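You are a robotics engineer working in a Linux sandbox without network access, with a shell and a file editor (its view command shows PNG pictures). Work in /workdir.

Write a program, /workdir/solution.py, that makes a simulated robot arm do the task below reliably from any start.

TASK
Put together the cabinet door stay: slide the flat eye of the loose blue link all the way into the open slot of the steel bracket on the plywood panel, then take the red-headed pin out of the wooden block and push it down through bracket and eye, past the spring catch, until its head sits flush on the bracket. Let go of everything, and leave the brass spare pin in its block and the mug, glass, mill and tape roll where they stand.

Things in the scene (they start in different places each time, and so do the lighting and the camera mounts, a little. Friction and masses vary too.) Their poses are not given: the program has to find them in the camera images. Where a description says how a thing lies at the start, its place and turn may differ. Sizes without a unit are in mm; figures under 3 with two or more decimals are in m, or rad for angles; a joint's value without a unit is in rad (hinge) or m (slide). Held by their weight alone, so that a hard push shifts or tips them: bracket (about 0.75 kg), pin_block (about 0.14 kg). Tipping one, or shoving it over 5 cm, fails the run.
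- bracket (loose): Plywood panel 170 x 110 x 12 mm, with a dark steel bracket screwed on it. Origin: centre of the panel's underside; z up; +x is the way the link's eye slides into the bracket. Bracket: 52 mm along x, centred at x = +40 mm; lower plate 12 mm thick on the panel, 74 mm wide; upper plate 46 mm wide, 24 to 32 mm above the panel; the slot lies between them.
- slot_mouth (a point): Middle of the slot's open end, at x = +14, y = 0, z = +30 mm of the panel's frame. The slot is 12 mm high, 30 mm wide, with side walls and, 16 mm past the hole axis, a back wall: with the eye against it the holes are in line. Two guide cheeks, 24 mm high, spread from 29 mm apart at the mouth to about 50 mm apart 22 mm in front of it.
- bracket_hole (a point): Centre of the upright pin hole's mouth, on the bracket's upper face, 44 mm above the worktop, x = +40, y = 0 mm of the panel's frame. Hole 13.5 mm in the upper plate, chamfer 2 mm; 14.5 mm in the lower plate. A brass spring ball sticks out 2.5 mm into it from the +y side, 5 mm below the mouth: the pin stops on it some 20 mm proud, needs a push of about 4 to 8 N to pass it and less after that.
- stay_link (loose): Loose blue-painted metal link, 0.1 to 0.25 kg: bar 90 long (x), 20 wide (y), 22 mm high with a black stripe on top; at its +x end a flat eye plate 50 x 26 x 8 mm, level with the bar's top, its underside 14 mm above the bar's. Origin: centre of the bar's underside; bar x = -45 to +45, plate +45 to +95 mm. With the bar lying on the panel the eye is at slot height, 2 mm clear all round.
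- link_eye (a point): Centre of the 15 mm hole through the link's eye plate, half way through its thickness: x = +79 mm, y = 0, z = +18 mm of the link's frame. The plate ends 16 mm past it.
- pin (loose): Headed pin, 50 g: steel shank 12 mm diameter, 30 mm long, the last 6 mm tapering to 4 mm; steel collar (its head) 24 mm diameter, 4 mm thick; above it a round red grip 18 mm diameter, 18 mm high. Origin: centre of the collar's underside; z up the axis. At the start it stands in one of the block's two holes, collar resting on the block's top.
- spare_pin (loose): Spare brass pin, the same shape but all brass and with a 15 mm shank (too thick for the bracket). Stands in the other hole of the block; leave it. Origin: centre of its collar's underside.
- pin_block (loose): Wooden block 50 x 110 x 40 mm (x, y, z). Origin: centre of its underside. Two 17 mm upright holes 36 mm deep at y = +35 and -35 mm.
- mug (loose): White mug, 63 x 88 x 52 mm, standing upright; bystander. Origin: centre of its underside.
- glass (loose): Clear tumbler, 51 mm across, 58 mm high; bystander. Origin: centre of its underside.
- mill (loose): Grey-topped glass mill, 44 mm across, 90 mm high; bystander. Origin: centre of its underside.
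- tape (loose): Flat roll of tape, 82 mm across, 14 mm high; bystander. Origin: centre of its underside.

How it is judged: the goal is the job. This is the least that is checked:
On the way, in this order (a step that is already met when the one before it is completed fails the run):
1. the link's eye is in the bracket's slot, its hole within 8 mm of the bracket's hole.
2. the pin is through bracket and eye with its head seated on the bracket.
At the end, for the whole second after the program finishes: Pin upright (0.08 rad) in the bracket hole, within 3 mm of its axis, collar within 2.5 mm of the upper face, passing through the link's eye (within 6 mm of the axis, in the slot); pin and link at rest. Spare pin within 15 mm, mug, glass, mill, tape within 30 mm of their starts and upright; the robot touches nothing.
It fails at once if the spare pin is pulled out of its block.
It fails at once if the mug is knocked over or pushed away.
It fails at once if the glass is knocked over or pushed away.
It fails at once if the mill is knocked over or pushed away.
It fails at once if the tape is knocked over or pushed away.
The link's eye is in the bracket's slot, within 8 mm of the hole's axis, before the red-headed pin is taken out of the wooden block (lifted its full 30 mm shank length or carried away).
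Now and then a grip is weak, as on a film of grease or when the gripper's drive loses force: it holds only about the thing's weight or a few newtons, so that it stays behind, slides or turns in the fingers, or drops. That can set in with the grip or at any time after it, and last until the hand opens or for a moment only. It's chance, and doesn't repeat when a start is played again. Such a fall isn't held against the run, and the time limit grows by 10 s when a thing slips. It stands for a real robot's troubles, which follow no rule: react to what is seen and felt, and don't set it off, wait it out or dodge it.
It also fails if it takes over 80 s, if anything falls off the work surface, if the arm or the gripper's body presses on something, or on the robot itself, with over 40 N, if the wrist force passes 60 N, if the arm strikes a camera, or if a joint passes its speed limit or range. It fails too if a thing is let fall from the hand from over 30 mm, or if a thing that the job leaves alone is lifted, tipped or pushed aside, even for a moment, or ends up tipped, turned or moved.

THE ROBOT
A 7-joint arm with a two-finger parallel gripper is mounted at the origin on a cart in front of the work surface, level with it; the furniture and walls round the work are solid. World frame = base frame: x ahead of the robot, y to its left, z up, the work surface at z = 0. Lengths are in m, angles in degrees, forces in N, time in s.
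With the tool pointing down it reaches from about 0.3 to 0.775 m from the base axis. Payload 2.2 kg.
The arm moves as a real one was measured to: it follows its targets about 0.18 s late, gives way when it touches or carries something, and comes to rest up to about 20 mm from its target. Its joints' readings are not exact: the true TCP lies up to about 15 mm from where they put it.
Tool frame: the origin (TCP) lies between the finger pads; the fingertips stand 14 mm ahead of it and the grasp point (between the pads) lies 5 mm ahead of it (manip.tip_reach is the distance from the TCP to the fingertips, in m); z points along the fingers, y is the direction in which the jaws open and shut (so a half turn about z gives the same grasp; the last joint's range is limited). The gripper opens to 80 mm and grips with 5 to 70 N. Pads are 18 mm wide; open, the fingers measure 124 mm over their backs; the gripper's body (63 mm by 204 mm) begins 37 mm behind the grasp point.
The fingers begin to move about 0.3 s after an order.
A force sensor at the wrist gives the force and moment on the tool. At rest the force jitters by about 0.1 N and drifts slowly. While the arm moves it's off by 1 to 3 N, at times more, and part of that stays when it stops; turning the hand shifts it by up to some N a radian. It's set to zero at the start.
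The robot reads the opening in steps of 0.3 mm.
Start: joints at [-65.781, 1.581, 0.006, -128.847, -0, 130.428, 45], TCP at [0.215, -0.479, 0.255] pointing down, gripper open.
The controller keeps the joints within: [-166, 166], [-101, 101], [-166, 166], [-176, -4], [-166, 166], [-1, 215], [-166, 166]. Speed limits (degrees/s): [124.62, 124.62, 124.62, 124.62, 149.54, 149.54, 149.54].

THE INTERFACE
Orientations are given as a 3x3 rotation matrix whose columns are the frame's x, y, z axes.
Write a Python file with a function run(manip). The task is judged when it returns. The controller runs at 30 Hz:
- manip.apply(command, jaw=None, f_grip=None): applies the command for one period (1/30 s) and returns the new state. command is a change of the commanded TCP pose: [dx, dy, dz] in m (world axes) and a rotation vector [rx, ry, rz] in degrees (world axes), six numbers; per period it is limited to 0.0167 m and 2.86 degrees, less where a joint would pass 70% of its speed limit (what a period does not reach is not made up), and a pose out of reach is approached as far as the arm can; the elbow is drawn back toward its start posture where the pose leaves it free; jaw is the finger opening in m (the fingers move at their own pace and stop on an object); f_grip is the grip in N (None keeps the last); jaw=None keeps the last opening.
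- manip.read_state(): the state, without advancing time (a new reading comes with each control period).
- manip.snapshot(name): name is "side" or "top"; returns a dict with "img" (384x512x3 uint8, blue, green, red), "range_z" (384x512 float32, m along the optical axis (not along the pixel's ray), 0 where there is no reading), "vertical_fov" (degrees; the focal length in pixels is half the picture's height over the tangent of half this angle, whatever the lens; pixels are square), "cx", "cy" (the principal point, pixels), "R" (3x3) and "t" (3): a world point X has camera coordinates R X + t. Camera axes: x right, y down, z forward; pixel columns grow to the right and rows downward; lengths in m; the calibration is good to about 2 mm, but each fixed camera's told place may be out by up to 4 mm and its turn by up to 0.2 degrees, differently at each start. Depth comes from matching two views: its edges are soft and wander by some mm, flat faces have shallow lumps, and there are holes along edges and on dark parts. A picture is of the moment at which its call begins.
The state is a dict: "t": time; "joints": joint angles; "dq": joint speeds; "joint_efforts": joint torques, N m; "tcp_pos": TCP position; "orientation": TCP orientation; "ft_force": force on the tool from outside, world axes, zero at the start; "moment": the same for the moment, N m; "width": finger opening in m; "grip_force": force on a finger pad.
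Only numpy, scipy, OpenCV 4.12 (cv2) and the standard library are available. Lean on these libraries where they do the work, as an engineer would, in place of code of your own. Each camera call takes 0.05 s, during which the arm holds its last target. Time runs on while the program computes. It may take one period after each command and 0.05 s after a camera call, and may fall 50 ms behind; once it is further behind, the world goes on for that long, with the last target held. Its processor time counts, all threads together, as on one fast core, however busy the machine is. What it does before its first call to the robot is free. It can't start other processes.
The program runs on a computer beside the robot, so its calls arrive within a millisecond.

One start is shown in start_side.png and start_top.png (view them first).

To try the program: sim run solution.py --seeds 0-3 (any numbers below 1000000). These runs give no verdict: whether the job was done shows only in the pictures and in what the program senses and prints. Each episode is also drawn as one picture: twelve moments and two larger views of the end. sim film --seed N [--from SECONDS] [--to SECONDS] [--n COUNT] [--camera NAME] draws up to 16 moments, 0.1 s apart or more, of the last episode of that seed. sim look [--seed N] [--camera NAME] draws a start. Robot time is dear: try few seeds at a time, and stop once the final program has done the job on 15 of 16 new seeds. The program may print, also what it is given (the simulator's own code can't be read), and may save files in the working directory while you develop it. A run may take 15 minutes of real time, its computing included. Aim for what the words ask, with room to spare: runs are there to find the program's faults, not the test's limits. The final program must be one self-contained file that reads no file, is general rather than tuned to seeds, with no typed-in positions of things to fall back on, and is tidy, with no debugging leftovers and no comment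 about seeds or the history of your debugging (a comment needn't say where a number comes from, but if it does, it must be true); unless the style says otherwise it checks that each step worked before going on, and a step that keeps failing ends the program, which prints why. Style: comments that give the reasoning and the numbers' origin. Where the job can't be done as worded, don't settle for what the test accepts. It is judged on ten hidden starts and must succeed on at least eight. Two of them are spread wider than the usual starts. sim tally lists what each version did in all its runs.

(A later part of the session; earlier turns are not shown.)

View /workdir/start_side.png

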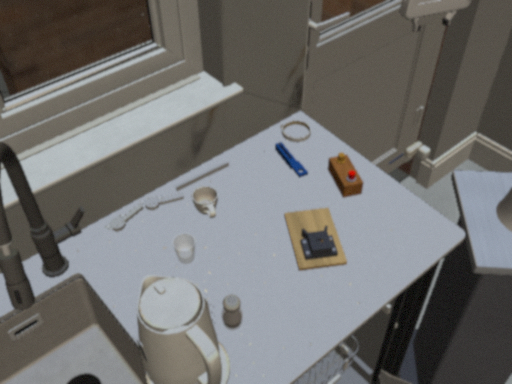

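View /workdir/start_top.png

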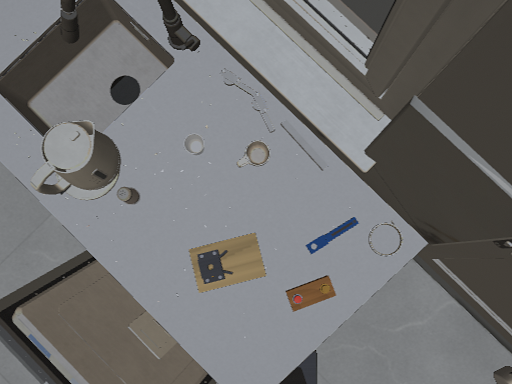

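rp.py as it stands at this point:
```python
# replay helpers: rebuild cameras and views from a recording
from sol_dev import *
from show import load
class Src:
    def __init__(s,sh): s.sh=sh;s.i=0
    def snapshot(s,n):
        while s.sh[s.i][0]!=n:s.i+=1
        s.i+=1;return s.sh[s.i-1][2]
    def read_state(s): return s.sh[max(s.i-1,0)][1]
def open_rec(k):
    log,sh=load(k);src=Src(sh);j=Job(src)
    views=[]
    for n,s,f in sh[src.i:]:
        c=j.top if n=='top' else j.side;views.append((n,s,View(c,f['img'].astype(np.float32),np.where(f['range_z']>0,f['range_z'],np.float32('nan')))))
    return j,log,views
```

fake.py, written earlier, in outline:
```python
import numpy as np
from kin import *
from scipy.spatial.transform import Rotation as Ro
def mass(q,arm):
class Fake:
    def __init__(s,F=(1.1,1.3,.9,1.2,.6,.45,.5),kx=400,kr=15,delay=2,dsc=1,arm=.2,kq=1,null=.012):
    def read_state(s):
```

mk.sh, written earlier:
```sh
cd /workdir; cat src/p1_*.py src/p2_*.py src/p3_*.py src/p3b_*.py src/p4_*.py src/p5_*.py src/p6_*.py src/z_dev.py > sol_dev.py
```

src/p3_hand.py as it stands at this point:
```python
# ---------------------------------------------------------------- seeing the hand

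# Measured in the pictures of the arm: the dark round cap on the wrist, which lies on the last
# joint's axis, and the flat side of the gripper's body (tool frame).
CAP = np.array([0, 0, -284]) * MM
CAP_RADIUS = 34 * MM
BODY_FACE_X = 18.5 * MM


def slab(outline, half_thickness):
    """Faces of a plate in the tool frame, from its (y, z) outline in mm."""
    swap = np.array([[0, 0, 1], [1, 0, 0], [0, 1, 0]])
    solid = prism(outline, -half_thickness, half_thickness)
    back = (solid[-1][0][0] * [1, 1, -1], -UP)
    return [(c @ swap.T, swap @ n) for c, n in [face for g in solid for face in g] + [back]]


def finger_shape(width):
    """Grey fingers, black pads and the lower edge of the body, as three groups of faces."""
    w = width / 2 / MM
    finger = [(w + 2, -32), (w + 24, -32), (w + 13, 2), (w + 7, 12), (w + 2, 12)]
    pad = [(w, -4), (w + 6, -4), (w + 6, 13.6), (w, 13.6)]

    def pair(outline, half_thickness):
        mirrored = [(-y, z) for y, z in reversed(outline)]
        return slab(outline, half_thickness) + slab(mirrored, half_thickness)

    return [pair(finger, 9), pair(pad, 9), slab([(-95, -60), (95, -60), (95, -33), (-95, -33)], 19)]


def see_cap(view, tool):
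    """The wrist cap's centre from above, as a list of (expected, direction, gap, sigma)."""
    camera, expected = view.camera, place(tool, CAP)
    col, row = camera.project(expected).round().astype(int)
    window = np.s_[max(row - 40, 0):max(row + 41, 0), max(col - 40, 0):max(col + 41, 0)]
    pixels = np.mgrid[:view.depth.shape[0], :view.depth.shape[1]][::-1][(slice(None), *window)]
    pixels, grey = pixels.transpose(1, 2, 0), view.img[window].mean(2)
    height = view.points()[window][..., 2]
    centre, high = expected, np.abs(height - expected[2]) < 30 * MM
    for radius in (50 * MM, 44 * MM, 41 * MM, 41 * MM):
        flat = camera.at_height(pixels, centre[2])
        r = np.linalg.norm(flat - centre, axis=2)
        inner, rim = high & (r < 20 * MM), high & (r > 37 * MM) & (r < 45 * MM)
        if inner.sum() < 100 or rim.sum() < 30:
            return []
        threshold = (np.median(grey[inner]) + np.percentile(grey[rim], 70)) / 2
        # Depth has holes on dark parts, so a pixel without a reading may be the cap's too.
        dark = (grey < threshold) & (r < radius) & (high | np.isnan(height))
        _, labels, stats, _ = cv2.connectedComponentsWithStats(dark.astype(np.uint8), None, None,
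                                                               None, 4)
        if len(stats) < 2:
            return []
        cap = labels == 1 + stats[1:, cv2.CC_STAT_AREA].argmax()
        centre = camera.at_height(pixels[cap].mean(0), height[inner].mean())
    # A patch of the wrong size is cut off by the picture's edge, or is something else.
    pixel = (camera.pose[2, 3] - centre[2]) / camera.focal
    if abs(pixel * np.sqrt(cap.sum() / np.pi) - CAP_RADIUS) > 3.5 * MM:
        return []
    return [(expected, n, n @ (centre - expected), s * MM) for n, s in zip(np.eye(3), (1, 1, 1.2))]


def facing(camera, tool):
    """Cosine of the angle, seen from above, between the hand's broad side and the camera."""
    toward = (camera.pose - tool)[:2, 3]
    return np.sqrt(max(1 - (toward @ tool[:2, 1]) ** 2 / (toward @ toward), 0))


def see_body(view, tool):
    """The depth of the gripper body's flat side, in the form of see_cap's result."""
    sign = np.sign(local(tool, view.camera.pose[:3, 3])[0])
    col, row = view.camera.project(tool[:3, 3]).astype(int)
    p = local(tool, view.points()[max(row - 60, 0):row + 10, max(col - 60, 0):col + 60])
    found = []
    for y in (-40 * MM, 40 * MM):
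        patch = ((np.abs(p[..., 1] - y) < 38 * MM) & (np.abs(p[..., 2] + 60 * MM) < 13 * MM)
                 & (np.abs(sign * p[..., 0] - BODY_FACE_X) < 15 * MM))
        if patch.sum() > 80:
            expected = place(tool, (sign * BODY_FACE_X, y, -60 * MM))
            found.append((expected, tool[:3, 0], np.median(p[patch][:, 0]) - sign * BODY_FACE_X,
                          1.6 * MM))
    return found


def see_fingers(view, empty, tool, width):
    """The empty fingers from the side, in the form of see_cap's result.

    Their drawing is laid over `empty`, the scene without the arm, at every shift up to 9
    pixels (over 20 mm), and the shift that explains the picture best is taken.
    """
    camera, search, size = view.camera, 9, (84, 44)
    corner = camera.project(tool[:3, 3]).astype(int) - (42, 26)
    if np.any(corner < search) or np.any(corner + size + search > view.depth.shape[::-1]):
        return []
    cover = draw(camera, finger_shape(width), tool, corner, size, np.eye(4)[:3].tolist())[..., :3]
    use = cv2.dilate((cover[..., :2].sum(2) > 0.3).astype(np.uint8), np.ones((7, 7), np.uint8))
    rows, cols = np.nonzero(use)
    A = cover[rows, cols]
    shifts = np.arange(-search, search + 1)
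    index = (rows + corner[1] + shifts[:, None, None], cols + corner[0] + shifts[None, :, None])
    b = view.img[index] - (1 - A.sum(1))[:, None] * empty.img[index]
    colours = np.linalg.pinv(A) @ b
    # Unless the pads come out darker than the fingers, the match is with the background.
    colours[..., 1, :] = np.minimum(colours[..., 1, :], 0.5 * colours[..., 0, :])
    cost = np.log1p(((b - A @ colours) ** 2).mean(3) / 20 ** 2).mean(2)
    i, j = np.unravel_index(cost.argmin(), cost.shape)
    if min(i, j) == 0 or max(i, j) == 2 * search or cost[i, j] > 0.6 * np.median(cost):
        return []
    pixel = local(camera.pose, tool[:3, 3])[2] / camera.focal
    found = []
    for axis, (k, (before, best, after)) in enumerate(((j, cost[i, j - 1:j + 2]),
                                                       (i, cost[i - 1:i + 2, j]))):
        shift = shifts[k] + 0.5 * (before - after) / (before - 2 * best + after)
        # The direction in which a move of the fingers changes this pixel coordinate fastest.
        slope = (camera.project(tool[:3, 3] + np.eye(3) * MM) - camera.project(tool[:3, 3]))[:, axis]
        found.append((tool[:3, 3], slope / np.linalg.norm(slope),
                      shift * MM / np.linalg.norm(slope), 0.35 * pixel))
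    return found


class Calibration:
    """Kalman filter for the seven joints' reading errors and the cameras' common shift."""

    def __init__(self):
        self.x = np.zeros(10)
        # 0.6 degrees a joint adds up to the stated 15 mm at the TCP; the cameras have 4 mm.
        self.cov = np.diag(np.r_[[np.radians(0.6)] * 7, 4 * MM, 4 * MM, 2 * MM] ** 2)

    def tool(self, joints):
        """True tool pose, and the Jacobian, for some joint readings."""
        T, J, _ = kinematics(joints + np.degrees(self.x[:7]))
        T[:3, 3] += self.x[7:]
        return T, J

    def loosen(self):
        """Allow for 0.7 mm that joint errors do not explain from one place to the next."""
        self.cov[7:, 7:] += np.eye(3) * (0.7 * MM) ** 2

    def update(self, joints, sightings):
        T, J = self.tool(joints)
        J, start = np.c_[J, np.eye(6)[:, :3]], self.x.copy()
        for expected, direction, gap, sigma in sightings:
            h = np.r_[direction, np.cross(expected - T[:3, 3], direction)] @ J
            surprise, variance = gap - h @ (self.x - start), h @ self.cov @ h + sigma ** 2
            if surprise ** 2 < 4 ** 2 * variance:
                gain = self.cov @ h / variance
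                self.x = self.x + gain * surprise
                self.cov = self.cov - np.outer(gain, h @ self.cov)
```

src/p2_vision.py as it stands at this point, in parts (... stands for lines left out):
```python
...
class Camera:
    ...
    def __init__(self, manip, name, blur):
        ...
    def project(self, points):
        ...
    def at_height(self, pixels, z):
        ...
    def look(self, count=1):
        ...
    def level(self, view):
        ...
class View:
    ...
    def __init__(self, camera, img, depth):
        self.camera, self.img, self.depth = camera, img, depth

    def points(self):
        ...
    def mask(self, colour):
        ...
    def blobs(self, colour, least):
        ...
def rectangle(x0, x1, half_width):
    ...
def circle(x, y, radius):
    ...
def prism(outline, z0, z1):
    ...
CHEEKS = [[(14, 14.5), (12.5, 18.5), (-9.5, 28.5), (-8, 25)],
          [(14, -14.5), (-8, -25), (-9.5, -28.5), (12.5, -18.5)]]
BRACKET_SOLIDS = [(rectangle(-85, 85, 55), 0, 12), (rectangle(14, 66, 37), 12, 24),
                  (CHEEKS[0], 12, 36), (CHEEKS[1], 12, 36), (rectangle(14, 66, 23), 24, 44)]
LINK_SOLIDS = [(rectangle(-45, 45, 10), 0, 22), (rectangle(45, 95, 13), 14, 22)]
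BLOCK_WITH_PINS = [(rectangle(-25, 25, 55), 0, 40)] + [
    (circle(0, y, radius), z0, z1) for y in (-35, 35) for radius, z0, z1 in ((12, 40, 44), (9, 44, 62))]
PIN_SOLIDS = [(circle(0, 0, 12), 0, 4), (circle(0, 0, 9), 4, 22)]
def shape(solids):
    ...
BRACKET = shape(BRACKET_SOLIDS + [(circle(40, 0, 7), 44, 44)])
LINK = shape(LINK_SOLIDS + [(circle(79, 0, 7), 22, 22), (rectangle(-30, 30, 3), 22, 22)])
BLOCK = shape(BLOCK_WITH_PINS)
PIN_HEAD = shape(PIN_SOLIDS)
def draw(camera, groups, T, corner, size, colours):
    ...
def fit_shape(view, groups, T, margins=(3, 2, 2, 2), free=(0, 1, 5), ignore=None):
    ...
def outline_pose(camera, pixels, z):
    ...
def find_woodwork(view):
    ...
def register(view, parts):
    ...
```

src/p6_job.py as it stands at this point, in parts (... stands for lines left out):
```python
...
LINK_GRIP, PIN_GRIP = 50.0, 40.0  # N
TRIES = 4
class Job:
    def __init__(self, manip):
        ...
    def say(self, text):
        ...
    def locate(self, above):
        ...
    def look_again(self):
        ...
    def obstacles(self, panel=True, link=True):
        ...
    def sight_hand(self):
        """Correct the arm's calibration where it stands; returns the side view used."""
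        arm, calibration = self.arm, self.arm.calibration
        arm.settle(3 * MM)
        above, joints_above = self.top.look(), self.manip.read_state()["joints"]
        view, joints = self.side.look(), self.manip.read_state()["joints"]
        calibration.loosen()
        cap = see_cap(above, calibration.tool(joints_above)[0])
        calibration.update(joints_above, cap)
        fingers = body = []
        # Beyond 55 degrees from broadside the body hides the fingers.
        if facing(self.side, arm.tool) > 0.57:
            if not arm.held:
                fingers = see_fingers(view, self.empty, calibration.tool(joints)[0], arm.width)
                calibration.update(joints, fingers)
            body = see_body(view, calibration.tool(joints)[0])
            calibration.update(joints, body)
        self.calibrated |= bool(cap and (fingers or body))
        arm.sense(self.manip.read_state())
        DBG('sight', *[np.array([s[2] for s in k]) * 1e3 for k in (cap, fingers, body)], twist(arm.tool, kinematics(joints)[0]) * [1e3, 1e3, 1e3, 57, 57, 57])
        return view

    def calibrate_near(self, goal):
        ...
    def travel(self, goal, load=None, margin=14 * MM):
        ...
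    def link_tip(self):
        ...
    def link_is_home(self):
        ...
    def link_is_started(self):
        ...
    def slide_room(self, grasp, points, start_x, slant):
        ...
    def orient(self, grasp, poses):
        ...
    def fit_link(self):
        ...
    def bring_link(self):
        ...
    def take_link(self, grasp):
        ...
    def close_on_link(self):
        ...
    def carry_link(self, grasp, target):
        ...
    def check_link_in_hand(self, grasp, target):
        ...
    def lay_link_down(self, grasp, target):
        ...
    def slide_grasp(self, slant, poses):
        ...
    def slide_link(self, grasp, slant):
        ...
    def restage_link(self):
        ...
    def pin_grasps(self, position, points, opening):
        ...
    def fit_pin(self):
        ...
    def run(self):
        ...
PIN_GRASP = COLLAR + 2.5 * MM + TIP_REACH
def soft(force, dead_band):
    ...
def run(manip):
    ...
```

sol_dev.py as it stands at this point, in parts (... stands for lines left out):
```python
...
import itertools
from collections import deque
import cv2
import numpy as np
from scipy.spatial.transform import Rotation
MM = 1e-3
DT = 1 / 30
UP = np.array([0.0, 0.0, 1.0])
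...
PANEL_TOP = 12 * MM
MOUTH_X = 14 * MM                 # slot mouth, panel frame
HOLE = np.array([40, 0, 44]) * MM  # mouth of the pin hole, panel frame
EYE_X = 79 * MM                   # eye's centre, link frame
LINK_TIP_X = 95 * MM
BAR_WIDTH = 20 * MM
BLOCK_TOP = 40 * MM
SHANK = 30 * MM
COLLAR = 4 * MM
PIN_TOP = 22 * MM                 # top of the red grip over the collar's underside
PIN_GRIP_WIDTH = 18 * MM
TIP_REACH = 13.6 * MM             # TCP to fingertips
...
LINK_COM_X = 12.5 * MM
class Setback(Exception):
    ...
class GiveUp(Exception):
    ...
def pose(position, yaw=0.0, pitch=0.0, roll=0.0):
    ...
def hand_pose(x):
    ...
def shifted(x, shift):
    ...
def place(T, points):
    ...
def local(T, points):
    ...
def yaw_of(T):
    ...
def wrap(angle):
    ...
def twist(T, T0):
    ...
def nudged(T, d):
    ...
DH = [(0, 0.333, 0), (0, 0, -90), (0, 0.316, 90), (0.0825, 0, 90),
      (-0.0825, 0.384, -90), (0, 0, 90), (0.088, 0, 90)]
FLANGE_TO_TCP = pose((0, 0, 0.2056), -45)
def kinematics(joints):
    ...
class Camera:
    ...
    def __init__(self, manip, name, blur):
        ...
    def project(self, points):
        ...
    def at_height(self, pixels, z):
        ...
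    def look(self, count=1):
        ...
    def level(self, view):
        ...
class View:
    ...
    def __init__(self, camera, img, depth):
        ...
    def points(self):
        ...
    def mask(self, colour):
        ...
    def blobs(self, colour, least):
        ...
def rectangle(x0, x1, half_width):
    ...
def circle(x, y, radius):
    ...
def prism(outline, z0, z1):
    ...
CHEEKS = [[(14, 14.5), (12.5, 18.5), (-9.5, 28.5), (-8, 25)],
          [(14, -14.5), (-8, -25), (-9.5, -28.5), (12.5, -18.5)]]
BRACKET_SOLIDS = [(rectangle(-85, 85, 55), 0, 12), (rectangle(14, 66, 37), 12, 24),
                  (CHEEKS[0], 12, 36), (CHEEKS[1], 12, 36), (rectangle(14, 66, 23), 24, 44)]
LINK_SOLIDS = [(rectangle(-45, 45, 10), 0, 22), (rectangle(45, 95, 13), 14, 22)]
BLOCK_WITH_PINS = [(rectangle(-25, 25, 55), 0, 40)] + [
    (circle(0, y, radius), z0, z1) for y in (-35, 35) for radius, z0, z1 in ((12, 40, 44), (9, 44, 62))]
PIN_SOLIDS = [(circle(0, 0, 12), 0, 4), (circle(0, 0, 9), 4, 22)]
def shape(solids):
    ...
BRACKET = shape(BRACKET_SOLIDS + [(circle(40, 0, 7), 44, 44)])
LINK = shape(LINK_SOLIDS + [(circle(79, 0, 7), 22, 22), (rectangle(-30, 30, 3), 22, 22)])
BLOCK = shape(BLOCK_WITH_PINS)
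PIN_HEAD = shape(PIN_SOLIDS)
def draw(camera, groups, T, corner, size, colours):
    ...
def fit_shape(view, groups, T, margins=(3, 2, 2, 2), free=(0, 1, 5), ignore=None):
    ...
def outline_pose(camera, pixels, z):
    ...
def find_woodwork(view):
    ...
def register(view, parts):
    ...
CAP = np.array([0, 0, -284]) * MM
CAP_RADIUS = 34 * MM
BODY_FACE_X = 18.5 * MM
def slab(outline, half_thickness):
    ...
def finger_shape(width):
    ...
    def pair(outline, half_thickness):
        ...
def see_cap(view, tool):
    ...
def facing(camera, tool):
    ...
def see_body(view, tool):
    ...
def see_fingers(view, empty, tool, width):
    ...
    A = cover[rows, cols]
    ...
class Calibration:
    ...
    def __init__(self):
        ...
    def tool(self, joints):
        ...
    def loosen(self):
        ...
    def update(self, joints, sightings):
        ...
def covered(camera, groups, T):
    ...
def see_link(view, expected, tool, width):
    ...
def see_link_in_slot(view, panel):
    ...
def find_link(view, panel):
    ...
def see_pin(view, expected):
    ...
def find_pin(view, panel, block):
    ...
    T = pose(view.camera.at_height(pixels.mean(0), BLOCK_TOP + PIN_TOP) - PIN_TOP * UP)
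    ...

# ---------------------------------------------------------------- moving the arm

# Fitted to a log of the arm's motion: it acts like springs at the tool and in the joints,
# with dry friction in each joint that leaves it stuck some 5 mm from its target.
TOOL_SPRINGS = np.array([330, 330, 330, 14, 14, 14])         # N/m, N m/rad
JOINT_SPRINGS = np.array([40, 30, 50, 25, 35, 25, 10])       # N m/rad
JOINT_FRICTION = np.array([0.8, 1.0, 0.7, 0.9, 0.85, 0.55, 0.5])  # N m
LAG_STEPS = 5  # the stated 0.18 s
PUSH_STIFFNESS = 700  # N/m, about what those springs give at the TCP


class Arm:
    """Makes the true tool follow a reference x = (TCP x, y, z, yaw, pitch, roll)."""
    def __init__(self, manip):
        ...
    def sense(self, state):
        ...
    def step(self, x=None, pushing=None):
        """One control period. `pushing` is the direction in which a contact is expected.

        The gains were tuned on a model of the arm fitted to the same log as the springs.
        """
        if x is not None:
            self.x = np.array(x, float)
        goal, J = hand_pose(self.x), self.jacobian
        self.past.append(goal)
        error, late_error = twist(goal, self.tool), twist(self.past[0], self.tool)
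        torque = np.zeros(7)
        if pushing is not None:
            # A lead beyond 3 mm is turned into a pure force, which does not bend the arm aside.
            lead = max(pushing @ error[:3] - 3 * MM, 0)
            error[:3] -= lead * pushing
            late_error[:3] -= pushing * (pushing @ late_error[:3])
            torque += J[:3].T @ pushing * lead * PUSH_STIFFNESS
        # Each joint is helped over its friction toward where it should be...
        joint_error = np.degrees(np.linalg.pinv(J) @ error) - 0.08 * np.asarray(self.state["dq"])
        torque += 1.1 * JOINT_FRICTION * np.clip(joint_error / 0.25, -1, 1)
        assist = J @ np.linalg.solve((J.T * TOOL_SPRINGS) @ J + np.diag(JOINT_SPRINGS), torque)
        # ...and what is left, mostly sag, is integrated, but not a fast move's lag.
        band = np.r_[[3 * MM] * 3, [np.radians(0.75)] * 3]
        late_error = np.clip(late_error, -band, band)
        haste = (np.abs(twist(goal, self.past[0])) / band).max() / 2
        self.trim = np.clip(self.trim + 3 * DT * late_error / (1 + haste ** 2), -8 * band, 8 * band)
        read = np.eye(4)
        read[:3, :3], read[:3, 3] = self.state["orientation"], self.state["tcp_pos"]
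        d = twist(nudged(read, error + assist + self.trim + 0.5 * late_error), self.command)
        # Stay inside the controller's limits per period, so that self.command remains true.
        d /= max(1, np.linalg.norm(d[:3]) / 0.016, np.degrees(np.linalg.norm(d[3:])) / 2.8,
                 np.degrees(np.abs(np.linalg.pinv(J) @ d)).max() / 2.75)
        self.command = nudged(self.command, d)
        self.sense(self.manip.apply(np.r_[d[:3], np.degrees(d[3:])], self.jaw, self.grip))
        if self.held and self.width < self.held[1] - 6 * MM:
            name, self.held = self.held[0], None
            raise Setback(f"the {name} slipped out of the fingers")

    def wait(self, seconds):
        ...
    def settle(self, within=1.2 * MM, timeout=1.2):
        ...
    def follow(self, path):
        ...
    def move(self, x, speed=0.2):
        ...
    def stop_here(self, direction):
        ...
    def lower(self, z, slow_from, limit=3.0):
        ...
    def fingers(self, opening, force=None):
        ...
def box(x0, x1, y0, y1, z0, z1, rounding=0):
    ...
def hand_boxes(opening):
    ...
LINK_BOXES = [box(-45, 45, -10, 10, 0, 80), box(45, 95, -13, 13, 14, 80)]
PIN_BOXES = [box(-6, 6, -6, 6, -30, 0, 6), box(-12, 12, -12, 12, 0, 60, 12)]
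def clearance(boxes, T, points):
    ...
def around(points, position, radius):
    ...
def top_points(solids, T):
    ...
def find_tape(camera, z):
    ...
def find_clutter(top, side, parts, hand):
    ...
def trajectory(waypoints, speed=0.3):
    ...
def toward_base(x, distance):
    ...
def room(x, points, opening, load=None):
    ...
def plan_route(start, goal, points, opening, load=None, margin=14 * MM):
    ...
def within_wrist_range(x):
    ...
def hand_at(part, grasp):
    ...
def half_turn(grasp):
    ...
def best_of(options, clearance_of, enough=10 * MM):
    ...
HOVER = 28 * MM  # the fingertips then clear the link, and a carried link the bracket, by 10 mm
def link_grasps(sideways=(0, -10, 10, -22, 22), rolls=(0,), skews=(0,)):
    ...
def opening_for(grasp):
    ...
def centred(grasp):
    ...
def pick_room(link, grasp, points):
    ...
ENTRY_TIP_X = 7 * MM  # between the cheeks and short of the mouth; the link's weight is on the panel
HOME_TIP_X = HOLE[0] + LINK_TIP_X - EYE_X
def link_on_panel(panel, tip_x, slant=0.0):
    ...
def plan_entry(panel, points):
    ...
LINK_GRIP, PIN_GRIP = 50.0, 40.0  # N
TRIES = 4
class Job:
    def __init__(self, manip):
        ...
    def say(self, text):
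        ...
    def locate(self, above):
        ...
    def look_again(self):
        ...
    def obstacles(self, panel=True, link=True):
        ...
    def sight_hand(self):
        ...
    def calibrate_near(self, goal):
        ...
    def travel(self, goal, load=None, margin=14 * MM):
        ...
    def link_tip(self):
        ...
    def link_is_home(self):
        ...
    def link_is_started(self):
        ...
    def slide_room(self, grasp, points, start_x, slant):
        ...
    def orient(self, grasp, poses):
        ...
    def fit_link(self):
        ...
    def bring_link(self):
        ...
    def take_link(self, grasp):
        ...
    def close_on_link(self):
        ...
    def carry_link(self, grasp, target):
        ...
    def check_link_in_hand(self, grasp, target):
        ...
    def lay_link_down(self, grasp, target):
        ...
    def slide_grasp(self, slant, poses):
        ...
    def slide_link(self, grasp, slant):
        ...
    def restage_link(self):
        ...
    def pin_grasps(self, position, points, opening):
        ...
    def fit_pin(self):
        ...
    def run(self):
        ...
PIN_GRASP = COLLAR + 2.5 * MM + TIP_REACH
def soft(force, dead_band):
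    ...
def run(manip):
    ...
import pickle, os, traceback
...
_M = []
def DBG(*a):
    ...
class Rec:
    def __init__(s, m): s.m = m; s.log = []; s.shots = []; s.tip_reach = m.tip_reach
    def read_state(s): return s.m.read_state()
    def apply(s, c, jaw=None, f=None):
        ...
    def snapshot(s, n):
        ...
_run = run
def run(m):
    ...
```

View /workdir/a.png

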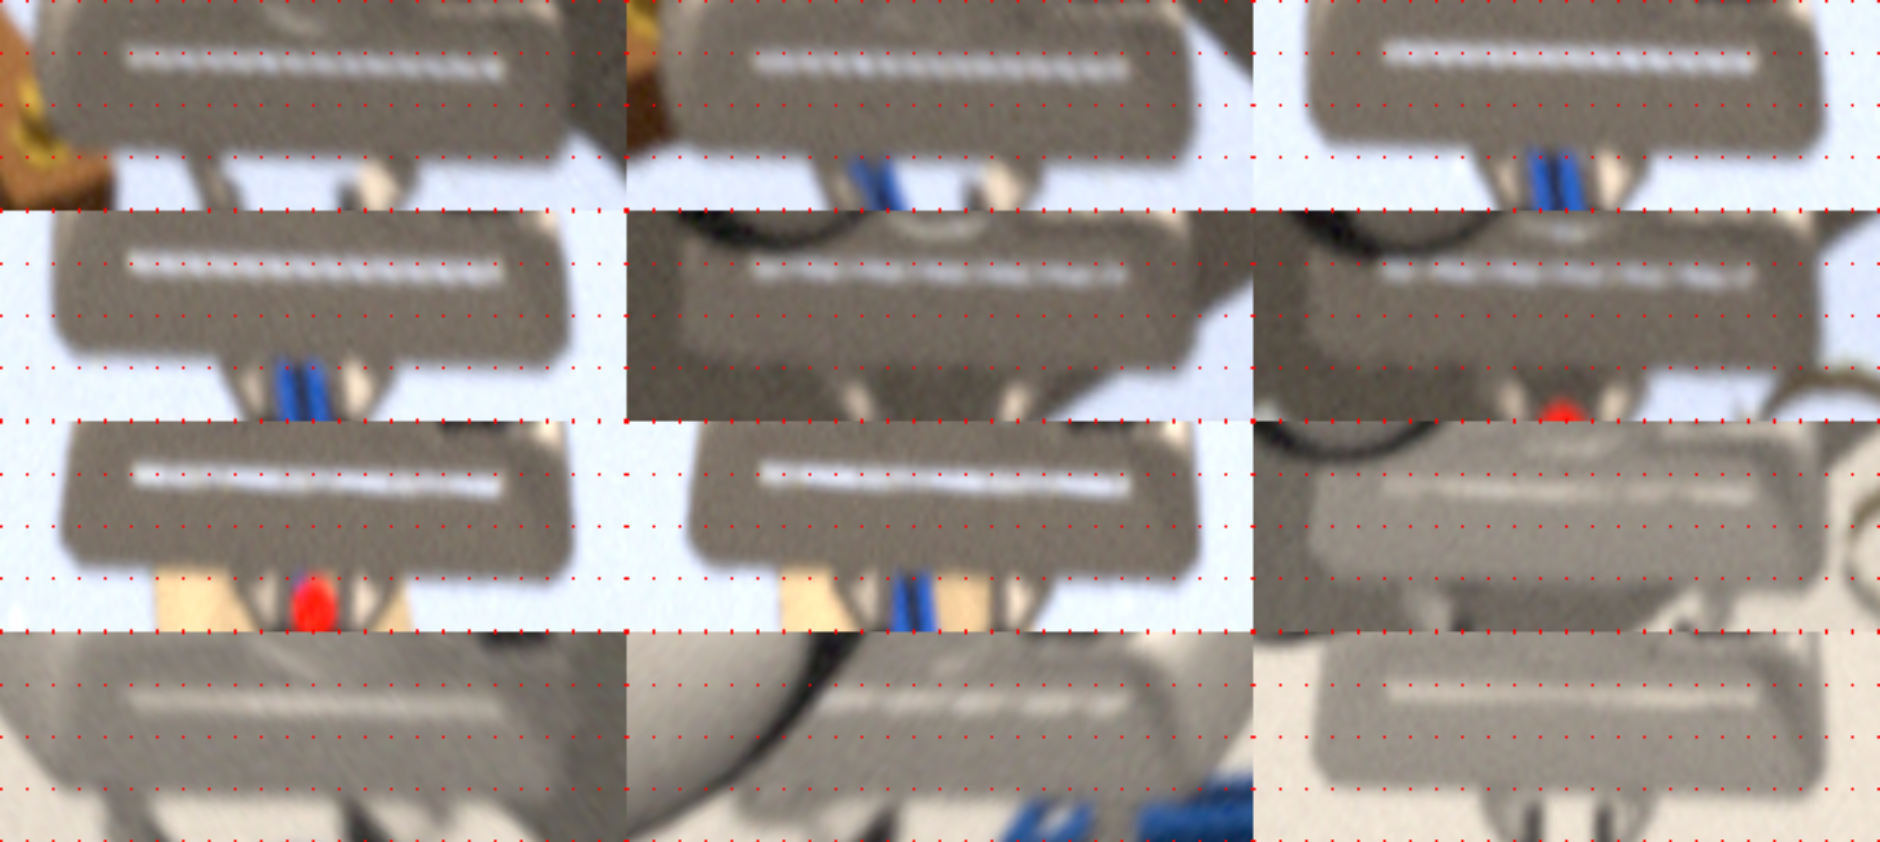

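```bash
cd /workdir; python3 - <<'E'
s=open('src/p3_hand.py').read()
cal=s[s.index('class Calibration'):]
new='''# ---------------------------------------------------------------- seeing the hand

# Marks on the robot, in the tool frame, measured in pictures of it: the dark round cap on the
# wrist, and the flat side of the gripper's body with the thin ledge that catches the light.
CAP = np.array([0, 0, -281]) * MM  # centre of its rim
CAP_RADIUS, CAP_DOME = 34.5 * MM, 3 * MM
BODY_FACE_X = 18.5 * MM
LEDGE_Z, LEDGE_HALF_LENGTH = -75 * MM, 71 * MM

# Each see_... function here returns sightings: (expected point, direction, how far along that
# direction the point is seen from where it was expected, standard error).


def flattened(view, points):
    """Logarithm of the brightness at a grid of world points; its steps ignore the exposure."""
    uv = view.camera.project(points).astype(np.float32)
    return np.log(cv2.remap(view.img, uv, None, cv2.INTER_LINEAR,
                            borderMode=cv2.BORDER_REPLICATE).mean(2) + 5)


def see_cap(view, tool):
    """The wrist cap from above: its place from its rim, its height from the depth picture."""
    camera, expected = view.camera, place(tool, CAP)
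    rows, cols = np.mgrid[-70:71, -70:71] * MM
    grid = expected + np.dstack([cols, rows, 0 * rows])
    grey = cv2.GaussianBlur(flattened(view, grid), (0, 0), 0.8)
    slope = np.dstack(np.gradient(grey)[::-1])
    slope /= np.linalg.norm(slope, axis=2, keepdims=True) + 0.03  # every edge gets about one vote
    offsets = np.dstack([cols, rows])[30:-30, 30:-30]
    r = np.linalg.norm(offsets, axis=2, keepdims=True) + 1e-9
    ring = np.exp(-0.5 * ((r - CAP_RADIUS) / (1.2 * MM)) ** 2)
    votes = cv2.matchTemplate(slope.astype(np.float32),
                              (ring * offsets / r / ring.sum()).astype(np.float32), cv2.TM_CCORR)
    peak = votes > 0.85 * votes.max()
    pixel = camera.project(np.average(grid[40:-40, 40:-40][peak], 0, votes[peak] - 0.85 * votes.max()))
    col, row = pixel.round().astype(int)
    heights = view.points()[max(row - 8, 0):max(row + 9, 0), max(col - 8, 0):max(col + 9, 0), 2]
    heights = heights[np.abs(heights - expected[2]) < 35 * MM]
    DBG('votes', votes.max() * 100)
    if votes.max() < 0.25 or len(heights) < 150:
        return []
    gap = camera.at_height(pixel, heights.mean() - CAP_DOME) - expected
    return [(expected, n, n @ gap, sigma * MM) for n, sigma in zip(np.eye(3), (0.8, 0.8, 1.2))]


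def facing(camera, tool):
    """Cosine of the angle, seen from above, between the hand's broad side and a camera."""
    toward = (camera.pose - tool)[:2, 3]
    return np.sqrt(max(1 - (toward @ tool[:2, 1]) ** 2 / (toward @ toward), 0))


def see_body(view, tool):
    """The distance of the gripper body's flat side, from the depth picture."""
    face_x = BODY_FACE_X * np.sign(local(tool, view.camera.pose[:3, 3])[0])
    p = local(tool, view.points()[np.linalg.norm(view.points() - tool[:3, 3], axis=2) < 0.11])
    patch = ((np.abs(p[:, 0] - face_x) < 15 * MM) & (np.abs(p[:, 1]) < 75 * MM)
             & (np.abs(p[:, 2] + 60 * MM) < 13 * MM))
    if patch.sum() < 150:
        return []
    return [(place(tool, (face_x, 0, -60 * MM)), tool[:3, 0], np.median(p[patch, 0]) - face_x,
             1.5 * MM)]


def see_ledge(view, tool):
    """The bright ledge on the gripper's body: its height at two places, and its middle."""
    eye = view.camera.pose[:3, 3]
    face_x = BODY_FACE_X * np.sign(local(tool, eye)[0])
    y, z = np.arange(-100, 101), np.arange(-36, 37)  # mm from the ledge's expected middle
    grid = np.dstack(np.broadcast_arrays(face_x, y * MM, LEDGE_Z + z[:, None] * MM))
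    grey = cv2.blur(flattened(view, place(tool, grid)), (5, 1))
    # Brighter than both 9 mm above and below: a thin line, not the body's edge.
    ridge = np.maximum(grey[9:-9] - np.maximum(grey[:-18], grey[18:]), 0)
    z, columns, inner = z[9:-9], np.arange(len(y)), np.abs(y) < 55

    def along(height, slope, extra=0):
        return ridge[np.clip(np.round(height + slope * y - z[0]).astype(int) + extra, 0, len(z) - 1),
                     columns]

    height, slope = max(itertools.product(range(-22, 23, 2), np.arange(-3, 4) * 0.015),
                        key=lambda line: np.sqrt(along(*line)[inner]).mean())
    for _ in range(2):
        extra = np.arange(-5, 6)[:, None]
        band = along(height, slope, extra) ** 2 + 1e-12
        middle = np.round(height + slope * y) + (band * extra).sum(0) / band.sum(0)
        slope, height = np.polyfit(y[inner], middle[inner], 1, w=band.sum(0)[inner] ** 0.25)
    strength = along(height, slope, np.arange(-1, 2)[:, None]).mean(0)
    typical = np.median(strength[inner])
    DBG('ledge', typical * 100)
    if typical < 0.05:
        return []

    def sighting(y0, dy, dz, lengthwise, sigma):
        expected = place(tool, (face_x, y0, LEDGE_Z))
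        direction = np.cross(expected - eye, tool[:3, 1])
        if lengthwise:
            direction = np.cross(direction, expected - eye)
        direction /= np.linalg.norm(direction)
        return expected, direction, direction @ tool[:3, :3] @ (0, dy, dz), sigma

    found = [sighting(y0 * MM, 0, (height + slope * y0) * MM, False, 0.7 * MM) for y0 in (-45, 45)]
    # The lit stretch is the run of columns that best beats half the typical strength.
    total = np.r_[0, np.cumsum(np.minimum(strength, typical) - typical / 2)]
    ends = (np.array([total[:100].argmin(), 100 + total[100:].argmax()]) - 100.5) * MM
    if abs(np.ptp(ends) - 2 * LEDGE_HALF_LENGTH) < 7 * MM:
        return found + [sighting(0, ends.mean(), height * MM, True, 0.8 * MM)]
    # The forearm can hide the end nearer the robot's base, but not the other one.
    far = int(tool[:2, 1] @ tool[:2, 3] > 0)
    y0 = (-LEDGE_HALF_LENGTH, LEDGE_HALF_LENGTH)[far]
    return found + [sighting(y0, ends[far] - y0, height * MM + slope * y0, True, 1.8 * MM)]


'''
open('src/p3_hand.py','w').write(new+cal)
s=open('src/p2_vision.py').read()
s=s.replace("self.camera, self.img, self.depth = camera, img, depth","self.camera, self.img, self.depth = camera, img, depth")
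open('src/p2_vision.py','w').write(s)
s=open('src/p3_hand.py').read()
s=s.replace("""    p = local(tool, view.points()[np.linalg.norm(view.points() - tool[:3, 3], axis=2) < 0.11])
""","""    col, row = view.camera.project(tool[:3, 3]).astype(int)
    p = local(tool, view.points()[max(row - 60, 0):row + 10, max(col - 60, 0):col + 60].reshape(-1, 3))
""")
open('src/p3_hand.py','w').write(s)
s=open('src/p6_job.py').read()
a=s.index("        fingers = body = []");b=s.index("        arm.sense(self.manip")
s=s[:a]+'''        ledge = body = []
        # Beyond 55 degrees from broadside too little of the body's side is seen.
        if facing(self.side, arm.tool) > 0.57:
            ledge = see_ledge(view, calibration.tool(joints)[0])
            calibration.update(joints, ledge)
            body = see_body(view, calibration.tool(joints)[0])
            calibration.update(joints, body)
        self.calibrated |= bool(cap and (ledge or body))
'''+s[b:]
s=s.replace("(cap, fingers, body)","(cap, ledge, body)")
open('src/p6_job.py','w').write(s)
E
sh mk.sh
cat > t9.py <<'E'
from rp import *
import t2,sol_dev as S,time
def go(items):
    cal=Calibration()
    for (qa,a),(q,b) in items:
        t=time.time();cal.loosen();o=[see_cap(a,cal.tool(qa)[0])];cal.update(qa,o[0])
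        if facing(b.camera,cal.tool(q)[0])>.57:
            for f in(see_ledge,see_body):o.append(f(b,cal.tool(q)[0]));cal.update(q,o[-1])
        print('   ',*[np.array([x[2] for x in r])*1e3 for r in o],twist(cal.tool(q)[0],kinematics(q)[0])*[1e3,1e3,1e3,57,57,57],round(time.time()-t,3))
it=[]
for k in(5,3,4,2,1,6,7):t2.m.k=k;q=t2.shots[k]['s']['joints'];it.append(((q,t2.top.look()),(q,t2.side.look())))
go(it)
j,log,V=open_rec(0)
go([((V[i][1]['joints'],V[i][2]),(V[i+1][1]['joints'],V[i+1][2])) for i in range(len(V)-1) if V[i][0]=='top' and V[i+1][0]=='side' and V[i+1][1]['t']-V[i][1]['t']<.1])
E
OMP_NUM_THREADS=1 python3 t9.py | tr '\n' ' ' | sed 's/ votes/\nvotes/g'; echo
cat > a7.py <<'E'
import pickle,sys
from fake import *
from multiprocessing import Pool
np.set_printoptions(precision=2,suppress=True,linewidth=200)
log,_=pickle.load(open('d/r0_0.pkl','rb'))
segs=[(0,7.0),(14.3,19.)]
def sim(a):
    x,d=a
    m=Fake(F=x[:7],kx=x[7]*400,kr=x[8]*15,dsc=x[9],arm=x[10]*.2,delay=d);m.bias[[0,1,3,5]]=np.log(x[11:15]);r=[];t=log[0]['t']
    for s in log:
        if s['t']>19:break
        for _ in range(int(round((s['t']-t)*30))-1): m.apply(np.zeros(6))
        t=s['t'];o=m.apply(s['c'])
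        if any(a<t<b for a,b in segs):r.append(np.r_[(o['tcp_pos']-s['tcp_pos'])*1e3,Ro.from_matrix(o['orientation']@s['orientation'].T).as_rotvec(degrees=True)*4])
    return np.array(r).ravel()
with Pool(4) as P:
  for d in(1,2,3):
    x=np.array([.78,.98,.68,.89,.86,.56,.52,.82,.91,1.07,.44,1,1,1,1])
    for it in range(6):
        rs=P.map(sim,[(x,d)]+[(x*np.exp(.08*e),d) for e in np.eye(15)]);J=(np.array(rs[1:])-rs[0]).T/.08
        x0=x;x=x*np.exp(np.clip(-np.linalg.solve(J.T@J+50*np.eye(15),J.T@rs[0]),-.4,.4))
    print(d,x0,np.sqrt((rs[0].reshape(-1,6)**2).mean(0)))
E
OMP_NUM_THREADS=1 python3 a7.py
```

```text

votes 60.6  ledge 18.0     [ 2.5   0.95 -5.82] [-1.82 -2.66 -0.96] [-0.56] [-2.13  1.93 -6.87  0.1   0.9   0.15] 0.015 
votes 73.5  ledge 22.3     [-0.46 -1.62  0.11] [ 0.29 -0.42 -3.31] [-1.1] [-3.67  3.23 -8.59  0.56  1.18 -0.04] 0.013 
votes 78.9  ledge 22.0     [ 0.81 -0.72  0.57] [-1.45 -1.48  0.32] [-0.99] [-3.89  3.82 -8.73  0.7   1.29 -0.19] 0.013 
votes 71.1  ledge 18.2     [-0.28  0.26  1.93] [-1.78 -2.07  0.59] [1.4] [-3.54  5.03 -6.98  0.73  1.22 -0.28] 0.013 
votes 73.8     [-0.29 -0.76  1.94] [-3.59  4.95 -6.25  0.8   1.2  -0.3 ] 0.006 
votes 77.0     [-0.22  0.83  2.24] [-4.03  2.29 -6.89  0.09  1.53 -0.28] 0.007 
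votes 74.6     [ 0.04 -0.    1.01] [-3.83  1.72 -6.91  0.03  1.43 -0.31] 0.006 
votes 58.5  ledge 42.0     [-2.29 -0.72 -9.08] [1.7  0.62 0.28] [2.62] [-6.98  0.17 -7.66  0.18  0.96  0.35] 0.021 
votes 63.2  ledge 39.6     [ 0.12  0.37 -0.54] [-0.25 -0.45 -0.08] [1.2] [-7.49  0.66 -7.96  0.2   0.98  0.4 ] 0.012 
votes 56.6  ledge 47.4     [ 0.36 -0.11 -0.13] [0.54 0.14 0.54] [0.46] [-7.03 -2.62 -7.82 -0.3   0.94  0.45] 0.013 
votes 56.9  ledge 45.3     [0.26 0.46 0.6 ] [-0.07 -0.34 -0.52] [0.42] [-7.48 -2.28 -7.55 -0.28  0.98  0.46] 0.013 
votes 64.3  ledge 39.4     [-0.76 -0.2  -0.39] [ 0.41  0.51 -1.  ] [0.27] [-8.22  1.53 -6.35  0.32  1.01  0.38] 0.013 
votes 67.5  ledge 50.1     [ 0.74  0.97 -1.06] [ 0.47  0.02 -0.5 ] [0.92] [-6.27 -2.43 -8.73 -0.45  0.99  0.42] 0.014 
votes 69.4  ledge 52.3     [ 0.41  0.46 -0.33] [ 0.47  0.09 -0.5 ] [0.62] [-6.08 -2.51 -8.69 -0.5   1.    0.42] 0.012 
1 [0.59 0.79 0.55 1.02 0.91 0.78 0.54 0.69 0.79 1.15 1.01 1.33 4.27 0.47 1.  ] [1.57 1.38 1.27 0.83 0.64 1.18]
2 [0.54 0.89 0.51 1.13 0.87 0.75 0.53 0.8  0.88 1.03 0.34 1.36 4.8  0.41 0.96] [1.13 0.86 0.72 0.69 0.66 0.51]
3 [0.47 1.07 0.54 1.24 0.86 0.75 0.55 1.   1.08 0.93 0.06 1.41 6.35 0.32 0.89] [0.85 0.99 0.57 0.75 0.97 0.44]
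```

```bash
cd /workdir; cat > plot.py <<'E'
import sys,pickle,numpy as np,cv2
log,_=pickle.load(open(f'd/r{sys.argv[1]}_0.pkl','rb'));t0,t1=map(float,sys.argv[2:4]);L=[s for s in log if t0<=s['t']<=t1]
t=np.array([s['t'] for s in L]);im=np.full((1000,1900,3),255,np.uint8);X=(t-t0)/(t1-t0)*1900
for g in range(int(t0)+1,int(t1)+1):x=int((g-t0)/(t1-t0)*1900);cv2.line(im,(x,0),(x,1000),(220,220,220));cv2.putText(im,str(g),(x,12),0,.4,(0,0,0))
C=[(0,0,255),(0,160,0),(255,0,0),(0,160,200),(200,0,200),(160,160,0),(0,0,0)]
P=np.array([s['tcp_pos'] for s in L])
for y0,sc,name,A in((130,2,'vel mm/s',np.gradient(P,t,axis=0)*1e3),(380,10,'dq',np.array([s['dq'] for s in L])),(650,8,'F',np.array([s['ft_force'] for s in L])),(900,1.5,'width/grip/10*M',np.array([[s['width']*1e3,s['grip_force'],*(s['moment'][:2]*100)] for s in L]))):
    cv2.line(im,(0,y0),(1900,y0),(0,0,0));cv2.putText(im,f'{name} (100px={100/sc:.0f})',(5,y0-100),0,.5,(0,0,0))
    for k in range(A.shape[1]):cv2.polylines(im,[np.c_[X,y0-np.clip(A[:,k]*sc,-125,135)].astype(np.int32)],False,C[k])
cv2.imwrite('a.png',im)
E
python3 plot.py 0 4 28
```

View /workdir/a.png

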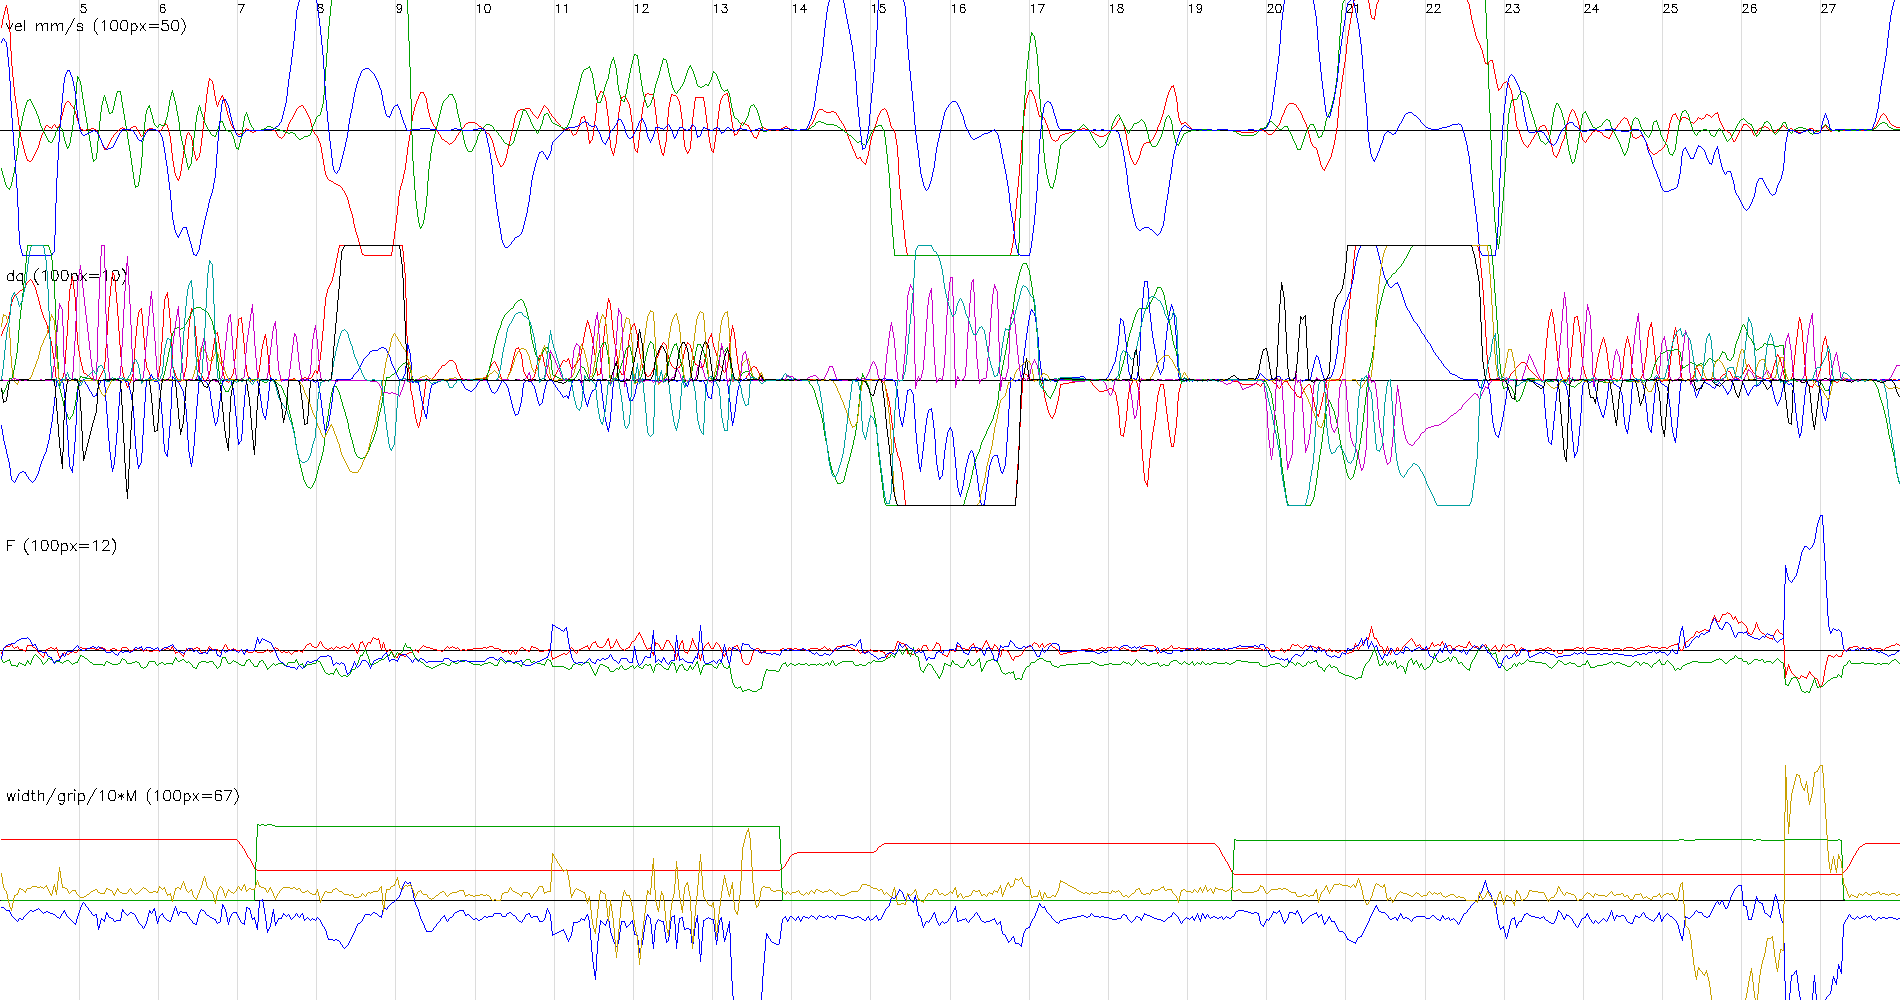

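```bash
cd /workdir; cat > t5.py <<'E'
import re,sys,types
src=open('sol_dev.py').read()
old=src[src.index("        joint_error = np.degrees"):src.index("        assist =")]
src=src.replace(old,'''        ahead = error - P['td'] * J @ np.radians(self.state["dq"])
        torque += P['kf'] * JOINT_FRICTION * np.clip(np.degrees(np.linalg.pinv(J) @ ahead) / P['eps'], -1, 1)
''').replace("3 * DT * late_error","P['ki'] * DT * late_error").replace("0.5 * late_error","P['kp'] * late_error").replace(".max() / 2\n",".max() / P['tv']\n")
src=src.replace("[0.8, 1.0, 0.7, 0.9, 0.85, 0.55, 0.5]","[0.65, 1.0, 0.6, 1.0, 0.85, 0.65, 0.5]")
exec(src);P=dict(kf=.9,eps=.35,td=.05,kp=.4,ki=3,tv=2)
from fake import Fake
from multiprocessing import Pool
np.set_printoptions(precision=2,suppress=True,linewidth=200)
def ev(a):
    p,seed=a;P.update(p);r=np.random.default_rng(seed)
    m=Fake(F=np.array([.65,.98,.6,1.05,.86,.65,.52])*np.exp(r.normal(0,.22,7)),kx=[330,400][seed%2],kr=14,dsc=[1.05,.93][seed%2],arm=[.08,.03][seed%2],delay=2+seed%2);m.bias=np.array([.4,1.55,0,-.9,0,-.1,0])*r.normal(1,.3,7)
    A=Arm(m);E=[];V=[];st=A.step
    def step(x=None,y=None): st(x,y);E.append((twist(A.past[-1],A.tool),twist(A.past[0],A.tool)));V.append(A.position.copy())
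    A.step=step;out=[]
    def hold():
        for _ in range(20):A.step()
        e=np.array([x[0] for x in E[-20:]]);d=np.linalg.norm(e[:,:3],axis=1)*1e3+np.linalg.norm(e[:,3:],axis=1)*57*1.5;return d[12],d[-1]
    def lat(n,ax):
        e=np.array([x[1] for x in E[-n:]]);e[:,ax]=0;return (np.linalg.norm(e[:,:3],axis=1)*1e3+np.linalg.norm(e[:,3:],axis=1)*57*1.5).max(),np.linalg.norm(np.diff(V[-n:],2,axis=0),axis=1).mean()*2e4
    mv=lambda x,s=.3:A.move(np.array(x+[0.]),s)
    mv([.55,-.1,.06,70,0]);out+=hold()
    for i in range(25):A.step(A.x-[0,0,.0016,0,0,0],-UP)
    out+=[*lat(20,2),*hold()];m.load=1.7
    mv([.55,-.1,.06,70,0]);mv([.5,.15,.06,95,0]);out+=hold()
    mv([.503,.148,.06,95,0]);out+=hold()
    for i in range(45):A.step(A.x-[0,0,.0007,0,0,0],-UP)
    out+=lat(35,2);hold()
    for i in range(60):A.step(A.x+[0.0002,.0008,0,0,0,0],np.array([.24,.97,0]))
    out+=lat(55,1)
    return out
if __name__=='__main__':
  with Pool(4) as Q:
    def sc(p):
        o=np.array(Q.map(ev,[(p,s) for s in range(8)]));return np.sqrt((o**2).mean()),o.mean(0)
    print(sc(dict(kf=1.1,eps=.25,td=.08,kp=.5,ki=3,tv=2)))
    p=dict(P);best,o=sc(p);print(p,best,o)
    for it in range(3):
        for k in p:
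            for f in(1.4,1/1.4) if k!='kf' else (1.15,1/1.15):
                q=dict(p);q[k]=round(q[k]*f,3);b,o=sc(q)
                if b<best-.01:best,p=b,q;print(p,round(b,2),o,flush=True);break
E
OMP_NUM_THREADS=1 python3 t5.py
```

```text
(np.float64(4.2439764994595786), array([ 2.48,  2.53,  4.06, 10.38,  1.53,  1.73,  3.59,  1.37,  1.12,  1.07,  1.79,  5.56,  1.92,  6.85]))
{'kf': 0.9, 'eps': 0.35, 'td': 0.05, 'kp': 0.4, 'ki': 3, 'tv': 2} 3.3410183448961703 [3.89 2.29 4.55 7.88 1.21 1.36 2.92 1.93 1.2  0.75 1.87 3.63 2.34 2.78]
{'kf': 0.783, 'eps': 0.35, 'td': 0.05, 'kp': 0.4, 'ki': 3, 'tv': 2} 3.24 [3.8  2.25 4.82 7.27 1.18 1.36 3.03 2.26 1.34 1.11 1.83 3.41 2.25 2.44]
{'kf': 0.783, 'eps': 0.49, 'td': 0.05, 'kp': 0.4, 'ki': 3, 'tv': 2} 2.95 [3.75 2.27 5.09 5.45 1.2  1.25 3.09 2.63 0.98 0.99 1.92 2.76 2.17 1.93]
{'kf': 0.783, 'eps': 0.49, 'td': 0.036, 'kp': 0.4, 'ki': 3, 'tv': 2} 2.87 [3.89 2.33 5.11 4.81 1.18 1.29 3.03 2.72 1.14 1.07 1.91 2.56 2.2  1.82]
{'kf': 0.783, 'eps': 0.49, 'td': 0.036, 'kp': 0.286, 'ki': 3, 'tv': 2} 2.83 [3.72 2.27 5.13 4.77 1.11 1.12 2.9  2.88 1.01 1.02 1.94 2.36 2.2  1.66]
{'kf': 0.783, 'eps': 0.49, 'td': 0.036, 'kp': 0.286, 'ki': 3, 'tv': 2.8} 2.79 [3.77 2.44 4.98 4.71 1.26 1.26 2.55 2.7  1.03 1.06 1.87 2.46 2.13 1.75]
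{'kf': 0.681, 'eps': 0.49, 'td': 0.036, 'kp': 0.286, 'ki': 3, 'tv': 2.8} 2.76 [3.74 2.39 5.14 4.33 1.07 1.14 2.78 2.78 1.2  0.97 2.06 1.95 2.17 1.52]
{'kf': 0.681, 'eps': 0.686, 'td': 0.036, 'kp': 0.286, 'ki': 3, 'tv': 2.8} 2.69 [3.74 2.64 5.27 3.56 1.01 0.9  2.91 3.05 1.15 0.88 2.29 1.16 2.27 1.27]
{'kf': 0.681, 'eps': 0.686, 'td': 0.036, 'kp': 0.4, 'ki': 3, 'tv': 2.8} 2.68 [3.83 2.6  5.12 3.66 1.06 1.01 2.98 2.86 1.   0.83 2.25 1.4  2.26 1.37]
{'kf': 0.681, 'eps': 0.686, 'td': 0.036, 'kp': 0.4, 'ki': 3, 'tv': 3.92} 2.66 [3.98 2.9  4.89 3.69 1.36 1.29 2.62 2.71 0.97 0.86 2.17 1.45 2.23 1.43]
{'kf': 0.681, 'eps': 0.686, 'td': 0.05, 'kp': 0.4, 'ki': 3, 'tv': 3.92} 2.61 [3.77 2.78 4.85 3.69 1.39 1.25 2.63 2.62 0.95 0.88 2.1  1.49 2.21 1.33]
```

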